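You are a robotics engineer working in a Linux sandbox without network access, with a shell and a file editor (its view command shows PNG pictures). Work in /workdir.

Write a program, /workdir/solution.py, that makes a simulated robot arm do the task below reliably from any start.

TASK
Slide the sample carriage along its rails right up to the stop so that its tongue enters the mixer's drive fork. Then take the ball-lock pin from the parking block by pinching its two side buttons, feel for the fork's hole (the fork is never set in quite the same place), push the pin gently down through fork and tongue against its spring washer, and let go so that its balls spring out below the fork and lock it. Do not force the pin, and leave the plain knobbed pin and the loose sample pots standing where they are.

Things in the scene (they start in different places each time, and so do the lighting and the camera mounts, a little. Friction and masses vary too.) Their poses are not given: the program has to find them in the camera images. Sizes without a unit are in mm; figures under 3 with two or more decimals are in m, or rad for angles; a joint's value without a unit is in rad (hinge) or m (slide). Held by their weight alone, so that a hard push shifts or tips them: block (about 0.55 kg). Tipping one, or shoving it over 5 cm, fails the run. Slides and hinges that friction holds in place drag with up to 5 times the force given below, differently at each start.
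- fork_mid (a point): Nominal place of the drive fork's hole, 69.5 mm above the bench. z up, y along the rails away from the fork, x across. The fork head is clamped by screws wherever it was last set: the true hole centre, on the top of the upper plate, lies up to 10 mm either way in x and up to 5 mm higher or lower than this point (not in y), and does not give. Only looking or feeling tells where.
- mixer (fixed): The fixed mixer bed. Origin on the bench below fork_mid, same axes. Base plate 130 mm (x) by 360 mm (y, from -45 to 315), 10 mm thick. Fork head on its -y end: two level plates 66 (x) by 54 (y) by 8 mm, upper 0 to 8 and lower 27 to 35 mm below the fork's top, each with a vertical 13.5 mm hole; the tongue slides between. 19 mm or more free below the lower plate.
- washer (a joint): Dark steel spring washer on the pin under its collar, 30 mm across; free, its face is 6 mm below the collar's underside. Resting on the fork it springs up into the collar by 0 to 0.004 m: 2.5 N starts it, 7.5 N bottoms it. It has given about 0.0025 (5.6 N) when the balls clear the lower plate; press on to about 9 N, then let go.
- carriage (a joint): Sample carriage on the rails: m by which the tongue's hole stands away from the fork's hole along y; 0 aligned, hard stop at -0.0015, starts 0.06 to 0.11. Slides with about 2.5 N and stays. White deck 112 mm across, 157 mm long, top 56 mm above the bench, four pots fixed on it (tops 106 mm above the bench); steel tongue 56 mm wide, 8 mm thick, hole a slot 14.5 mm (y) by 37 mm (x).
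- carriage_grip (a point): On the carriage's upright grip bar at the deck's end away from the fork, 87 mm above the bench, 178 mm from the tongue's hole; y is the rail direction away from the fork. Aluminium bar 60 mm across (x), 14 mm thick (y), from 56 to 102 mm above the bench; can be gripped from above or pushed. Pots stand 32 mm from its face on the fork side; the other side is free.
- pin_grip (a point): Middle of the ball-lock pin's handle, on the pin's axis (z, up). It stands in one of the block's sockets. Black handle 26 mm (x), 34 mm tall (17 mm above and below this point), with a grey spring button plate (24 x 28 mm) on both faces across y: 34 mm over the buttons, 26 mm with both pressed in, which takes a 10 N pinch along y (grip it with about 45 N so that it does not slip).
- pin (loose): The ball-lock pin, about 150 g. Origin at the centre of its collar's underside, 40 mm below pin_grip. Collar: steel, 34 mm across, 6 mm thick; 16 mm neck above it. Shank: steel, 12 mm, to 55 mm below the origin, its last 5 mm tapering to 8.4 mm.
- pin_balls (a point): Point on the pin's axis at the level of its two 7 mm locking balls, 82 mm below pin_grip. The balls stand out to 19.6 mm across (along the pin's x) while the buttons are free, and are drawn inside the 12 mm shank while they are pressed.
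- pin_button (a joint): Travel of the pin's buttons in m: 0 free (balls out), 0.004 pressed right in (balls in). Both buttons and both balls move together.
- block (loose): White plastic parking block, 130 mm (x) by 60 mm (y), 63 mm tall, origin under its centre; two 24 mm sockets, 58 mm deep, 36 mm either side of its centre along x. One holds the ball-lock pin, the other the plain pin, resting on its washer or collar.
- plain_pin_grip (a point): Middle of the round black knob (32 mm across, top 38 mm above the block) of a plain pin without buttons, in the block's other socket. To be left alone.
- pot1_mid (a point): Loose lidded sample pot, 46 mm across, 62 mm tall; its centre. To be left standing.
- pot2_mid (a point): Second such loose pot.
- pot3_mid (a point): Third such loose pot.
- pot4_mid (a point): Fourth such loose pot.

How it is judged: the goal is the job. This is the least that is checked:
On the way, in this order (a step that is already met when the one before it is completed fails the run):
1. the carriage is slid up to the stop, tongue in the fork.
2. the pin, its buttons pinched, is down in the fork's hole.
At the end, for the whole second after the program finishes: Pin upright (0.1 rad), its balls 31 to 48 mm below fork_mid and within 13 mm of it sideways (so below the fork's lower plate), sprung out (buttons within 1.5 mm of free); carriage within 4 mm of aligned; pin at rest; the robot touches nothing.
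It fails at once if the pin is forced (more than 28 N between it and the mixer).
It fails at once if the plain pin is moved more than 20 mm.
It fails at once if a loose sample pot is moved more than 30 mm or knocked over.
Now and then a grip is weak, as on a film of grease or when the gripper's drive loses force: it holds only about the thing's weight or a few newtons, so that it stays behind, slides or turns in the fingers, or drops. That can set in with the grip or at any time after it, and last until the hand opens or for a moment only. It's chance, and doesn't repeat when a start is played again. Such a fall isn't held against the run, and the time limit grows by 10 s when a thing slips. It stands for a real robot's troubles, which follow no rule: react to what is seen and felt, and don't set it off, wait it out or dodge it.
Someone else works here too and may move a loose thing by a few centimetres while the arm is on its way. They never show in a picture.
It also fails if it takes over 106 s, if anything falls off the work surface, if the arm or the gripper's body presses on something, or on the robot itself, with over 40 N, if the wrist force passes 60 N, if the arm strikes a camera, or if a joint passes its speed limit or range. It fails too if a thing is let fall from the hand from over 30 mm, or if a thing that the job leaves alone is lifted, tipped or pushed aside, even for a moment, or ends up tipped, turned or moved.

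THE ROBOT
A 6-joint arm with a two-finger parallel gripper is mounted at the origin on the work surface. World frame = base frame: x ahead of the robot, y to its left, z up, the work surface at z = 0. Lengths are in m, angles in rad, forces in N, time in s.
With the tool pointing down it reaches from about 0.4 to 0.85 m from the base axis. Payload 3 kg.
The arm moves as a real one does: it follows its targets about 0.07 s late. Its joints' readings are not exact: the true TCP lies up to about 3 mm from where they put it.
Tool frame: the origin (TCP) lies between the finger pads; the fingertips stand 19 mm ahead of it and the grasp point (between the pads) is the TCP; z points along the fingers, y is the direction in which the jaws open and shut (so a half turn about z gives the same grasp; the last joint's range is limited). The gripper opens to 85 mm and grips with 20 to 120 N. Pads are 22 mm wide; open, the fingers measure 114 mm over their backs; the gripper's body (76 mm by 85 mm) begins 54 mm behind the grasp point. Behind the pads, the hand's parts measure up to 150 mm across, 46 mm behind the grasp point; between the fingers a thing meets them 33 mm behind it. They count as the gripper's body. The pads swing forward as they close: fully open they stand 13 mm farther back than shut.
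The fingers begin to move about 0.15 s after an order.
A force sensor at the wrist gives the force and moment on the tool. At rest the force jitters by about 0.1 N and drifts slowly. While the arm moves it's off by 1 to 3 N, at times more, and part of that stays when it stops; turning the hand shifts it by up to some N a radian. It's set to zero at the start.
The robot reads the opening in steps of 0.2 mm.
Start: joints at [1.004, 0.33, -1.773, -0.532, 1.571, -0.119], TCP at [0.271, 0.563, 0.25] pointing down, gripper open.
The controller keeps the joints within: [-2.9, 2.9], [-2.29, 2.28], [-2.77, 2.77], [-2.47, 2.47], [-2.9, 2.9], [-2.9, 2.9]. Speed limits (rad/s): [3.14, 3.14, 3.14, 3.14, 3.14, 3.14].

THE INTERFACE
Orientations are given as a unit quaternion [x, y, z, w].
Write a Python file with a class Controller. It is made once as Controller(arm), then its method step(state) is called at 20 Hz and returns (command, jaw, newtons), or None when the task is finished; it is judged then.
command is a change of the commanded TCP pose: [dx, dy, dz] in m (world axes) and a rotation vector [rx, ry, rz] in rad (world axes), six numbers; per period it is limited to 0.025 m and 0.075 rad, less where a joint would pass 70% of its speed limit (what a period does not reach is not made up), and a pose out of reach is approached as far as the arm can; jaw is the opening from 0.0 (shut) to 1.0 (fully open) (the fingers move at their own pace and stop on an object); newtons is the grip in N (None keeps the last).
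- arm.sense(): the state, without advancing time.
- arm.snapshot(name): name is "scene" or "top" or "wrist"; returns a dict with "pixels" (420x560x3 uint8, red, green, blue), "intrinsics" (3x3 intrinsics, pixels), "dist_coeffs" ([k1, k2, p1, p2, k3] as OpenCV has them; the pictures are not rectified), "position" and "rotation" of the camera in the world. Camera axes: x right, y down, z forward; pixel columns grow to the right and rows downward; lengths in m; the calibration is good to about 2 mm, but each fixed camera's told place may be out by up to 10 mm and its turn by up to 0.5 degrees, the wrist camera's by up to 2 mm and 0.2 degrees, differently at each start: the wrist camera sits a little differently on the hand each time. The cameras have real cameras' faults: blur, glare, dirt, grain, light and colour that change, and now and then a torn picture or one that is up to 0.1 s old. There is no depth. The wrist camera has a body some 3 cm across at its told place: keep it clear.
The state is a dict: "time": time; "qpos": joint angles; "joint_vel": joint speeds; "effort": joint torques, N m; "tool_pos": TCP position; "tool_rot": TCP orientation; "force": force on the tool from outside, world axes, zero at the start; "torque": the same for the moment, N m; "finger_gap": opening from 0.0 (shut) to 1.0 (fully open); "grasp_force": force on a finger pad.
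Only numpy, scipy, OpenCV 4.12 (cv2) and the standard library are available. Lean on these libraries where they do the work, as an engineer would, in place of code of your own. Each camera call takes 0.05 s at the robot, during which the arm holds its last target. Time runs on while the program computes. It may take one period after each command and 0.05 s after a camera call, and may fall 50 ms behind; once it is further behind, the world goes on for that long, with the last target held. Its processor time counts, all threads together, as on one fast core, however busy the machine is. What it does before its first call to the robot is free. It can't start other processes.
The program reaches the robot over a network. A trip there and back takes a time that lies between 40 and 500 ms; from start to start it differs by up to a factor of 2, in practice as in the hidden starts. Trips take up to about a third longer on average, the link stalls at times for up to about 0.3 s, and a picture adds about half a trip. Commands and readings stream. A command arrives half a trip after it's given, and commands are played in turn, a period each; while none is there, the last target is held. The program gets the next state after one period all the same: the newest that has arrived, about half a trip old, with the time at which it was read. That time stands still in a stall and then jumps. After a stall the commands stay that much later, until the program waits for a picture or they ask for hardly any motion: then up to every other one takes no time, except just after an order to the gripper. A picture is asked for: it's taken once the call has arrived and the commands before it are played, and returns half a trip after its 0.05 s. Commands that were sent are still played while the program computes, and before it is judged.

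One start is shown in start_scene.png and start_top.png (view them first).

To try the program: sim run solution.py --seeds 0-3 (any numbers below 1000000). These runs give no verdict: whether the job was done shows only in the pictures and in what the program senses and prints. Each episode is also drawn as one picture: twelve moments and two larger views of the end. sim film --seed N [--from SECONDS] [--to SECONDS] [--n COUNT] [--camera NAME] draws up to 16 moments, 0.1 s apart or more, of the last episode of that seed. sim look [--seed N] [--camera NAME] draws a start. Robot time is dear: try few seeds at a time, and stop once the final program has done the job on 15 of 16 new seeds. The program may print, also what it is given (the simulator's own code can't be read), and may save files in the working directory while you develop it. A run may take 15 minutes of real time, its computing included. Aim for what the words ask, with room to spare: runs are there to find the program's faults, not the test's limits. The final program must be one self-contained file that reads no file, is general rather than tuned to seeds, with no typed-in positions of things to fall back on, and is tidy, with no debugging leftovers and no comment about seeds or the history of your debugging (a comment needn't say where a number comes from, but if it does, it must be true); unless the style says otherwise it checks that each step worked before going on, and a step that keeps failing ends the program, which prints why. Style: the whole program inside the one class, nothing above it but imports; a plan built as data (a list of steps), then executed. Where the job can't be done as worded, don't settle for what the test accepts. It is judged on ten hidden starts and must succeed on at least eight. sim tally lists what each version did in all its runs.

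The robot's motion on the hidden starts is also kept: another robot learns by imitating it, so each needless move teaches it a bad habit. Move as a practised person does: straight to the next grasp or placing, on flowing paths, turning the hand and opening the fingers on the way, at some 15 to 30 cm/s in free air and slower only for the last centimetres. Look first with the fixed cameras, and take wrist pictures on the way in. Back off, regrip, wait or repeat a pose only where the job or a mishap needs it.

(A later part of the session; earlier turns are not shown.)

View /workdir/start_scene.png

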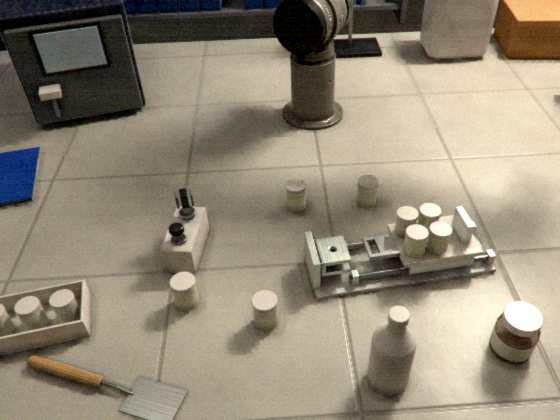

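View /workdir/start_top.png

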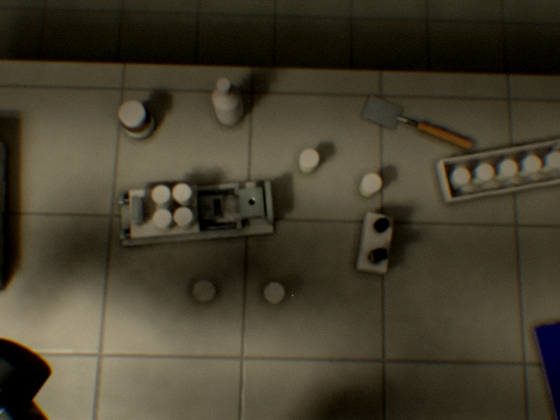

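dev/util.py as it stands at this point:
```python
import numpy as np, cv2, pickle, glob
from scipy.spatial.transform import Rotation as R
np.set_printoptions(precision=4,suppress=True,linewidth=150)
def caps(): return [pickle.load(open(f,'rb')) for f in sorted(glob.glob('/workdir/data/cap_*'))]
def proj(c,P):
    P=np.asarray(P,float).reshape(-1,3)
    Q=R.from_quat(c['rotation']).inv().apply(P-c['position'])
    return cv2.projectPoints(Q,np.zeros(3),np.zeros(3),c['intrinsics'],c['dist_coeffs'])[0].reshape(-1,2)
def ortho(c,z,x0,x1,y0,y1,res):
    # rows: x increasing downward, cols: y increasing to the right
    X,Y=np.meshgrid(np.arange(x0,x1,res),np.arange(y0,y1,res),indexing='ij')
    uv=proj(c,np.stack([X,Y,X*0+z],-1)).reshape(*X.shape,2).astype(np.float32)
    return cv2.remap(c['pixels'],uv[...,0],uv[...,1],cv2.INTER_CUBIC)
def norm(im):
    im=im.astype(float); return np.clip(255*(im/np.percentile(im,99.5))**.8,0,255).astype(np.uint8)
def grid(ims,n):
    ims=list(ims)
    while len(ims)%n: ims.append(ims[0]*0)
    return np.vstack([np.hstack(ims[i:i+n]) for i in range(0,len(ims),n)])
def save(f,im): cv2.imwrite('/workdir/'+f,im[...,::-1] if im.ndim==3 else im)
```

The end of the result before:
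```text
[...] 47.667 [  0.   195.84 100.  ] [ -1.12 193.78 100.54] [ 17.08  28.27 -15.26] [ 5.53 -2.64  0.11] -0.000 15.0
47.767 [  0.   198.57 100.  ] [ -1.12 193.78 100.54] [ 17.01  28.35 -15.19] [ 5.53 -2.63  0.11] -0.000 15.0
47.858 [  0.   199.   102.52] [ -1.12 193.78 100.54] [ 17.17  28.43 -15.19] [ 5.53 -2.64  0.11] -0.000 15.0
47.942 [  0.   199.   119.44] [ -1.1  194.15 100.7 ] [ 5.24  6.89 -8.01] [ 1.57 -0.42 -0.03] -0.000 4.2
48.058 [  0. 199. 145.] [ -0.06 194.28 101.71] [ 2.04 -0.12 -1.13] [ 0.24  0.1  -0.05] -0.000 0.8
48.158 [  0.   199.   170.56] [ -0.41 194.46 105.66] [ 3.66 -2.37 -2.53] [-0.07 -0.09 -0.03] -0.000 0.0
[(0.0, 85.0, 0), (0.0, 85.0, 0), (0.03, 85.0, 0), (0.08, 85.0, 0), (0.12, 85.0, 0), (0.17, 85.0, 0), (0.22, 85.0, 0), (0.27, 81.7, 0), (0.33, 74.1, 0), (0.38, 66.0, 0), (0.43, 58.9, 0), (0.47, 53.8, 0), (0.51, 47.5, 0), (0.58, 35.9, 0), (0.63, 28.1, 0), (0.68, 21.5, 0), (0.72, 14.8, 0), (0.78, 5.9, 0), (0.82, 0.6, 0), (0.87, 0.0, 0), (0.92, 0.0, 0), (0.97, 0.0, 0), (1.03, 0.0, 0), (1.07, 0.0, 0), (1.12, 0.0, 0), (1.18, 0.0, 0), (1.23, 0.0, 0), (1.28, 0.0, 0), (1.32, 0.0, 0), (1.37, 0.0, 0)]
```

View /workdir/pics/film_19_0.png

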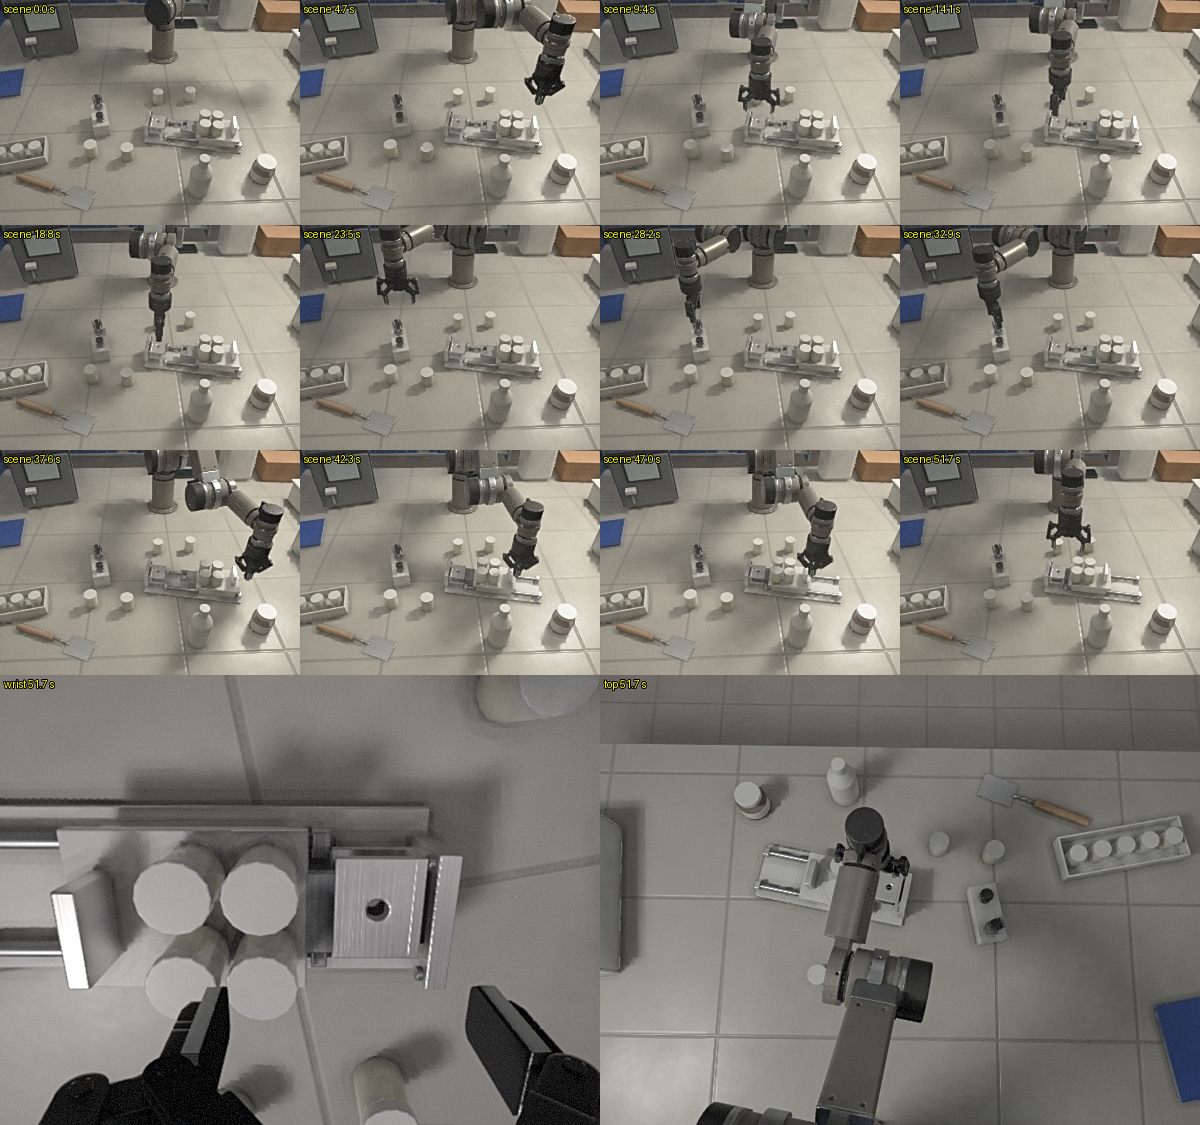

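```bash
cd /workdir/dev; python3 -c "
from util import *
np.set_printoptions(precision=2)
log,pics=pickle.load(open('../data/scan.pkl','rb'))
yaw=-0.19; M=R.from_euler('z',yaw).inv(); H=np.array([.589,-.0645,0])
for i,(st,p,j) in enumerate(log):
    t=st['time']
    if (36.3<t<39.4) or 8.9<t<10.6: print('%.3f'%t,M.apply(p-H)*1e3,M.apply(st['tool_pos']-H)*1e3,M.apply(st['force']),st['joint_vel']*1e3,st['effort'][:4])
"
python3 -c "
from util import *
log,pics=pickle.load(open('../data/scan.pkl','rb'))
Z=lambda im,x,y,w,h,s: cv2.resize(im[y:y+h,x:x+w],None,fx=s,fy=s,interpolation=cv2.INTER_CUBIC)
save('m.png',grid([Z(pics[6]['pixels'],240,170,200,200,3),Z(pics[18]['pixels'],270,130,200,200,3),Z(pics[9]['pixels'],230,120,200,200,3),Z(pics[12]['pixels'],250,195,120,120,5),Z(pics[13]['pixels'],250,200,120,120,5),Z(pics[14]['pixels'],330,220,120,120,5)],3))
"
```

View /workdir/m.png

```text
9.167 [  0.     0.   139.38] [  0.06  -0.31 130.37] [ 2.82 -2.22  0.03] [ 0.37 -0.99 -0.42  0.62 -0.38  0.39] [ -9.97 -13.77   2.56 -13.06]
9.225 [  0.     0.   148.98] [  0.06  -0.3  130.37] [ 2.81 -2.3  -0.07] [0.05 0.55 0.99 0.57 0.19 0.35] [ -9.19 -14.25   2.66 -12.97]
9.267 [  0.   0. 160.] [  0.06  -0.31 130.37] [ 2.93 -2.15  0.06] [ 0.45  0.62 -0.23  1.95 -0.97 -0.05] [ -8.63 -14.58   2.73 -12.92]
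9.325 [  0.     0.   171.02] [  0.06  -0.31 130.37] [ 2.77 -2.15  0.  ] [ 1.06  0.63  0.08 -0.2   0.21  0.18] [ -7.86 -27.24   4.08 -10.8 ]
9.375 [  0.     0.   180.62] [  0.05  -0.31 130.4 ] [ 3.36 -2.04 -1.04] [ -1.89 -23.78  -8.92  11.06  -1.68  -0.26] [ -7.19 -82.36  11.69   2.98]
9.417 [  0.     0.   187.42] [ -0.54  -0.28 131.96] [ 3.29 -2.31 -0.41] [   0.38 -222.04    2.03  314.25    0.68    0.43] [ -6.73 -87.74  25.58   7.07]
9.450 [  0.   0. 190.] [ -2.03  -0.22 134.37] [ 3.02 -2.01 -0.2 ] [   0.56 -341.42    5.95  494.63   -1.13   -0.78] [ -6.73 -85.18  39.11   5.42]
9.508 [  0.   0. 190.] [ -3.47  -0.15 142.74] [ 1.46 -2.12 -1.49] [   0.76 -468.03  148.34  633.68    0.32   -0.44] [ -6.73 -81.68  38.61   4.36]
9.575 [  0.   0. 190.] [ -3.14  -0.16 156.88] [ 4.   -2.18 -0.4 ] [  -0.27 -489.49  203.07  672.22    0.26   -0.45] [ -6.75 -71.31  35.99   4.05]
9.625 [  0.   0. 190.] [ -2.78  -0.18 167.44] [ 5.1  -1.91  1.6 ] [  -1.38 -427.83  200.33  607.93    0.68   -0.41] [ -6.75 -64.25  34.58   2.9 ]
9.667 [  0.   0. 190.] [ -2.55  -0.19 174.91] [ 3.68 -2.85  2.31] [   0.47 -335.58  167.68  484.23    0.06    0.17] [ -6.75 -59.35  33.54   1.84]
9.717 [  0.     0.   189.96] [ -2.34  -0.19 181.1 ] [ 2.08 -2.57  0.61] [   0.45 -181.67   96.38  266.98    0.89   -0.82] [ -6.62 -56.3   33.05   1.31]
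10.042 [  0.     0.   189.85] [ -0.66  -0.27 188.6 ] [ 2.62 -1.87 -0.21] [  0.24 -12.29  12.38   6.68  -0.98  -0.11] [ -2.3  -65.54  36.38   2.06]
10.108 [  0.     0.   189.67] [ -0.42  -0.29 189.21] [ 2.91 -2.16 -0.02] [ 0.75 -9.25  8.02  5.44 -1.04 -1.18] [ -1.38 -65.54  36.41   2.05]
10.158 [  0.     0.   189.42] [ -0.29  -0.29 189.54] [ 2.76 -1.71 -0.21] [ 0.2  -7.54  6.91  6.1   0.63 -0.53] [ -0.73 -65.53  36.45   2.04]
10.208 [  0.    0.  189.1] [ -0.19  -0.3  189.79] [ 2.66 -1.99 -0.15] [ 0.36 -5.4   5.63  3.75 -0.67  0.64] [ -0.06 -65.45  36.44   2.02]
10.233 [  0.     0.   188.72] [ -0.15  -0.3  189.89] [ 2.6  -2.03 -0.01] [  0.4   -3.42   3.39   1.12  -1.03 -11.33] [  0.27 -65.34  36.43   1.99]
10.292 [  0.     0.   188.28] [ -0.09  -0.3  189.98] [ 3.01 -2.45  0.04] [  0.41   1.13   1.     0.08  -0.01 -93.33] [  1.03 -64.74  36.39   1.66]
10.358 [  0.     0.   187.78] [ -0.09  -0.3  189.99] [ 2.96 -2.57 -0.11] [  -1.04   -1.32    0.01    0.78    0.39 -154.26] [  1.89 -61.18  35.85   0.43]
10.400 [  0.     0.   187.23] [ -0.09  -0.3  189.99] [ 2.51 -1.88  0.09] [   0.75    0.03   -0.16    0.84    0.58 -199.29] [  2.44 -57.69  35.08  -0.85]
10.450 [  0.     0.   186.63] [ -0.09  -0.3  189.98] [ 2.58 -1.65 -0.42] [  -0.36   -1.07    0.14   -0.37    0.13 -245.92] [  3.07 -52.18  33.72  -2.93]
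10.500 [  0.     0.   185.98] [ -0.09  -0.3  189.98] [ 2.99 -2.17  0.47] [   0.14    0.43    0.81   -0.52   -1.33 -293.43] [  3.73 -45.07  31.9   -5.67]
10.550 [  0.     0.   185.28] [ -0.09  -0.3  189.98] [ 3.14 -2.09  0.29] [  -0.98    0.14   -0.18    0.8    -0.89 -335.72] [  3.87 -38.28  29.99  -8.22]
36.333 [ -0.69 292.43 169.51] [ -3.41 226.81 172.8 ] [ 2.78 -3.76  0.6 ] [279.79 172.99 321.95 149.52  -1.26 -66.28] [ 17.02 -11.24  38.6    2.53]
36.375 [ -0.55 297.98 169.61] [ -3.21 234.69 172.96] [ 2.41 -2.68 -0.41] [268.47 172.21 320.55 148.73   0.07 -66.52] [ 16.84 -11.67  38.63   2.49]
36.433 [ -0.43 302.96 169.7 ] [ -2.94 245.28 173.18] [ 2.58 -2.69 -0.19] [253.55 168.35 315.64 146.39   0.13 -66.53] [ 16.74 -12.21  38.7    2.47]
36.483 [ -0.32 307.34 169.77] [ -2.72 253.92 173.36] [ 4.12 -2.35 -0.11] [237.56 165.4  311.19 143.98  -1.76 -67.57] [ 16.6  -12.7   38.73   2.46]
36.533 [ -0.22 311.12 169.84] [ -2.51 262.13 173.53] [ 5.41 -2.96 -0.12] [223.33 161.15 301.65 140.82  -0.52 -64.89] [ 16.45 -13.19  38.74   2.44]
36.575 [ -0.14 314.26 169.9 ] [ -2.3  268.66 173.59] [ 3.39 -1.54 -0.1 ] [210.48 170.64 315.65 161.68  -0.56 -65.68] [ 16.19 -11.85  39.22   3.02]
36.625 [ -0.08 316.74 169.94] [ -1.97 276.1  173.31] [ 2.61 -2.22 -0.61] [194.17 177.51 314.54 168.57   0.14 -62.58] [ 16.11 -13.2   38.77   2.51]
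36.683 [ -0.04 318.53 169.97] [ -1.57 284.15 172.73] [ 3.48 -2.37 -1.07] [176.32 170.69 295.06 152.2   -0.06 -58.78] [ 16.03 -14.51  38.76   2.32]
36.725 [ -0.01 319.63 169.99] [ -1.3  289.48 172.33] [ 3.35 -2.13 -0.63] [163.57 161.76 275.18 138.32  -1.34 -56.28] [ 15.85 -15.23  38.65   2.3 ]
36.775 [  0. 320. 170.] [ -1.02 295.36 171.9 ] [ 2.22 -0.75  0.93] [146.68 145.68 251.83 127.05   0.59 -51.54] [ 15.7  -15.9   38.58   2.26]
36.833 [  0.   320.   166.99] [ -0.74 301.49 171.5 ] [ 2.88 -2.63  0.42] [127.95 126.59 223.47 111.09   0.95 -47.19] [ 15.57 -16.48  38.51   2.22]
36.883 [  0.   320.   159.06] [ -0.56 306.1  171.24] [ 2.15 -1.98  0.19] [112.17 111.34 197.51  98.39   0.68 -41.16] [ 15.41 -16.96  38.39   2.17]
36.933 [  0.   320.   147.85] [ -0.4  310.09 171.06] [ 2.93 -0.65 -0.28] [ 94.19  95.49 168.86  83.61   0.17 -37.18] [ 15.26 -17.39  38.24   2.13]
36.983 [  0. 320. 135.] [ -0.27 313.44 170.92] [ 3.68 -1.61  0.42] [ 77.94  76.58 140.1   69.02   0.54 -30.2 ] [ 15.08 -17.82  38.09   2.07]
37.033 [  0.   320.   122.15] [ -0.17 316.13 170.83] [ 3.65 -2.72 -0.25] [ 60.62  60.33 109.41  54.28   0.54 -23.28] [ 14.92 -18.21  37.92   2.03]
37.067 [  0.   320.   110.94] [ -0.12 317.55 170.78] [ 3.14 -2.41  0.09] [ 49.48  49.28  89.15  44.82   1.15 -19.03] [ 14.77 -18.57  37.72   1.97]
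37.133 [  0.   320.   103.01] [ -0.05 319.45 170.7 ] [ 2.84 -2.31 -0.04] [ 22.64  25.89  44.94  23.15   0.15 -10.35] [ 14.57 -18.92  37.53   1.91]
37.175 [  0. 320. 100.] [  0.   320.03 170.55] [ 3.   -2.19  1.44] [10.53 33.73 17.19 -1.26  0.25 -4.31] [ 14.63 -12.91  35.29  -0.41]
37.225 [  0. 320. 100.] [ -0.36 320.07 168.27] [ 3.27 -3.11  2.26] [  1.74 122.7   -3.59 -17.42  -0.3   -0.84] [ 14.85  -3.92  23.49 -15.53]
37.267 [  0. 320. 100.] [  0.22 320.37 164.62] [ 2.8  -2.53  1.24] [   0.1   241.79    0.09 -335.95   -1.5    -0.76] [ 14.87  -4.9    2.95 -18.7 ]
37.325 [  0. 320. 100.] [  2.14 321.3  156.71] [ 4.32 -1.55  2.81] [  -0.39  378.68 -126.   -554.24   -0.55   -0.44] [ 14.71  -2.14  -0.09 -14.98]
37.383 [  0. 320. 100.] [  2.41 321.42 143.1 ] [ 3.4  -2.61  1.67] [   0.57  466.6  -159.1  -605.78    1.78   -0.49] [ 14.67  -8.96   3.29 -15.35]
37.408 [  0. 320. 100.] [  2.33 321.38 136.57] [ 3.98 -2.33  0.12] [   0.59  480.27 -152.42 -607.77   -0.75    0.75] [ 14.67 -12.37   4.23 -15.13]
37.800 [  0. 320. 100.] [  0.86 320.67 101.36] [ 2.69 -2.15  0.14] [  0.34   0.4  -17.72 -11.92   0.7    1.95] [ 14.14 -24.98   3.62 -13.33]
37.842 [  0. 320. 100.] [  0.69 320.59 101.18] [ 2.76 -2.15  0.32] [  0.63  -0.45 -12.57 -10.9   -0.43  -0.28] [ 14.05 -25.2    3.62 -13.32]
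37.892 [  0. 320. 100.] [  0.53 320.51 101.01] [ 2.91 -2.22  0.42] [  0.54   1.15 -10.52  -8.44   0.86   0.27] [ 13.95 -25.43   3.61 -13.32]
37.950 [  0. 320. 100.] [  0.39 320.44 100.86] [ 3.1  -2.07  0.39] [-0.04 -0.26 -8.25 -5.84 -0.56 -0.91] [ 13.84 -25.66   3.59 -13.32]
37.983 [  0. 320. 100.] [  0.32 320.41 100.79] [ 3.02 -2.16  0.05] [-0.82  0.32 -8.71 -7.18  0.95  1.09] [ 13.77 -25.79   3.58 -13.32]
38.050 [  0. 320. 100.] [  0.22 320.36 100.69] [ 2.74 -2.2   0.01] [ 0.24 -0.18 -4.73 -2.58 -0.08 -0.39] [ 13.64 -26.04   3.59 -13.3 ]
38.083 [  0. 320. 100.] [  0.19 320.35 100.65] [ 2.77 -2.09  0.25] [-0.17 -0.25 -4.71 -3.64  0.02  0.98] [ 13.58 -26.15   3.58 -13.3 ]
38.150 [  0. 320. 100.] [  0.13 320.32 100.59] [ 2.81 -2.16  0.08] [-1.7  -0.51 -3.29 -0.1   0.08  0.43] [ 13.45 -26.42   3.56 -13.31]
38.167 [  0. 320. 100.] [  0.12 320.31 100.58] [ 2.87 -2.17  0.16] [-0.93 -0.6  -4.18 -1.22 -0.9  -0.27] [ 13.41 -26.48   3.57 -13.3 ]
38.233 [  0.  318.5 100. ] [  0.08 320.3  100.54] [ 2.93 -2.3   0.15] [-0.61  0.61 -2.85 -2.56 -0.33  0.08] [ 13.28 -26.73   3.56 -13.31]
38.300 [  0. 317. 100.] [  0.06 320.28 100.51] [ 3.07 -2.09 -0.05] [ 0.94 -0.47 -3.1  -0.93 -0.24  0.06] [ 13.16 -26.99   3.56 -13.3 ]
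38.342 [  0.  315.5 100. ] [  0.05 320.28 100.5 ] [ 3.06 -2.26  0.17] [ 0.12 -0.05 -0.91 -0.35  0.19  0.41] [ 13.07 -27.15   3.55 -13.31]
38.400 [  0. 314. 100.] [  0.03 320.27 100.49] [ 2.97 -2.3   0.18] [ 0.03 -0.89 -0.98  1.31 -0.58 -0.43] [ 12.95 -27.38   3.56 -13.31]
38.433 [  0.  312.5 100. ] [  0.03 320.27 100.48] [ 3.09 -2.28  0.23] [ 0.77 -1.88 -1.24 -0.79  0.37 -0.12] [ 12.5  -27.93   3.31 -13.35]
38.483 [  0. 311. 100.] [ -0.2  320.16 100.24] [ 3.11 -1.75  0.53] [  0.41   1.04 -38.04 -22.5   -0.76  -0.29] [  4.53 -37.41   2.07 -13.43]
38.550 [  0.  309.5 100. ] [ -1.26 319.65  99.09] [ 2.45 -2.28  0.4 ] [ -0.06   0.14 -62.66 -33.02   0.34 -40.65] [ -7.3  -52.9    2.9  -13.42]
38.592 [  0. 308. 100.] [ -2.07 319.25  98.22] [ 2.67 -2.23 -0.27] [ -0.09  -0.12 -63.96 -32.62  -0.99 -32.67] [-15.09 -63.55   3.04 -13.43]
38.650 [  0.  306.5 100. ] [ -3.11 318.56  97.01] [ 2.16 -1.08 -0.35] [-20.26  -0.46 -64.43 -35.8    1.61 -39.93] [-18.61 -80.23   3.1  -13.42]
38.692 [  0. 305. 100.] [ -3.35 317.25  96.26] [ 3.23 -2.03 -1.25] [-48.61 -20.62 -69.24 -29.36   1.02 -38.49] [-16.88 -85.63   4.12 -13.74]
38.717 [  0.  303.5 100. ] [ -3.29 316.3   96.19] [ 2.94 -2.02 -0.77] [-53.71 -34.14 -65.61 -31.37   0.79 -38.9 ] [-16.45 -83.86   3.76 -13.79]
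38.775 [  0. 302. 100.] [ -2.71 314.02  96.82] [ 3.6  -1.62  0.12] [-59.51 -48.09 -60.86 -37.78   0.58 -40.83] [-16.   -81.9    3.06 -13.45]
38.850 [  0.  300.5 100. ] [ -1.84 311.04  97.95] [ 2.98 -2.25  0.21] [-58.93 -47.46 -61.6  -33.99   1.11 -39.01] [-15.76 -80.96   2.84 -13.36]
38.900 [  0. 299. 100.] [ -1.37 309.08  98.56] [ 2.82 -2.6   0.52] [-55.01 -44.55 -61.26 -33.17   0.36 -39.81] [-15.69 -80.78   2.87 -13.38]
38.942 [  0.  297.5 100. ] [ -1.05 307.51  98.98] [ 3.41 -1.73 -0.25] [-54.13 -42.56 -63.38 -33.83   0.8  -40.51] [-15.68 -80.7    2.86 -13.39]
39.000 [  0. 296. 100.] [ -0.7  305.39  99.44] [ 2.9  -1.93  0.39] [-51.35 -38.65 -62.81 -33.39  -1.05 -39.79] [-15.68 -80.59   2.86 -13.4 ]
39.025 [  0.  294.5 100. ] [ -0.58 304.51  99.59] [ 3.35 -2.03 -0.39] [-48.38 -36.95 -62.79 -32.46  -1.63 -40.06] [-15.67 -80.55   2.86 -13.39]
39.100 [  0. 293. 100.] [ -0.31 301.97  99.95] [ 2.52 -1.61  0.11] [-45.65 -32.92 -60.48 -32.21  -0.32 -41.49] [-15.69 -80.44   2.85 -13.4 ]
39.142 [  0.  291.5 100. ] [ -0.21 300.61 100.09] [ 2.64 -1.86 -0.23] [-44.25 -32.25 -61.25 -33.64   0.25 -39.31] [-15.71 -80.41   2.85 -13.4 ]
39.192 [  0. 290. 100.] [ -0.11 299.02 100.22] [ 2.16 -1.82 -0.54] [-42.55 -31.1  -61.21 -31.85   0.05 -39.94] [-15.73 -80.34   2.85 -13.41]
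39.250 [  0.  288.5 100. ] [ -0.04 297.19 100.32] [ 2.26 -1.8  -0.16] [-42.23 -29.81 -60.54 -32.72   0.03 -40.  ] [-15.75 -80.24   2.82 -13.41]
39.300 [  0. 287. 100.] [ -0.04 295.83 100.43] [ 4.37  6.26 -2.95] [-23.77 -27.74 -57.05 -33.27 -23.79 -40.45] [-19.38 -81.09   1.61 -13.06]
39.350 [  0.  285.5 100. ] [ -0.12 294.62 100.45] [ 6.98  5.76 -4.79] [-36.15 -26.03 -58.41 -33.56  -2.35 -42.39] [-19.5  -82.47   1.6  -12.93]
39.375 [  0. 284. 100.] [ -0.12 293.93 100.45] [ 7.6   5.58 -4.63] [-37.91 -26.58 -58.91 -32.86  -0.75 -41.46] [-19.2  -82.46   1.66 -12.93]
```

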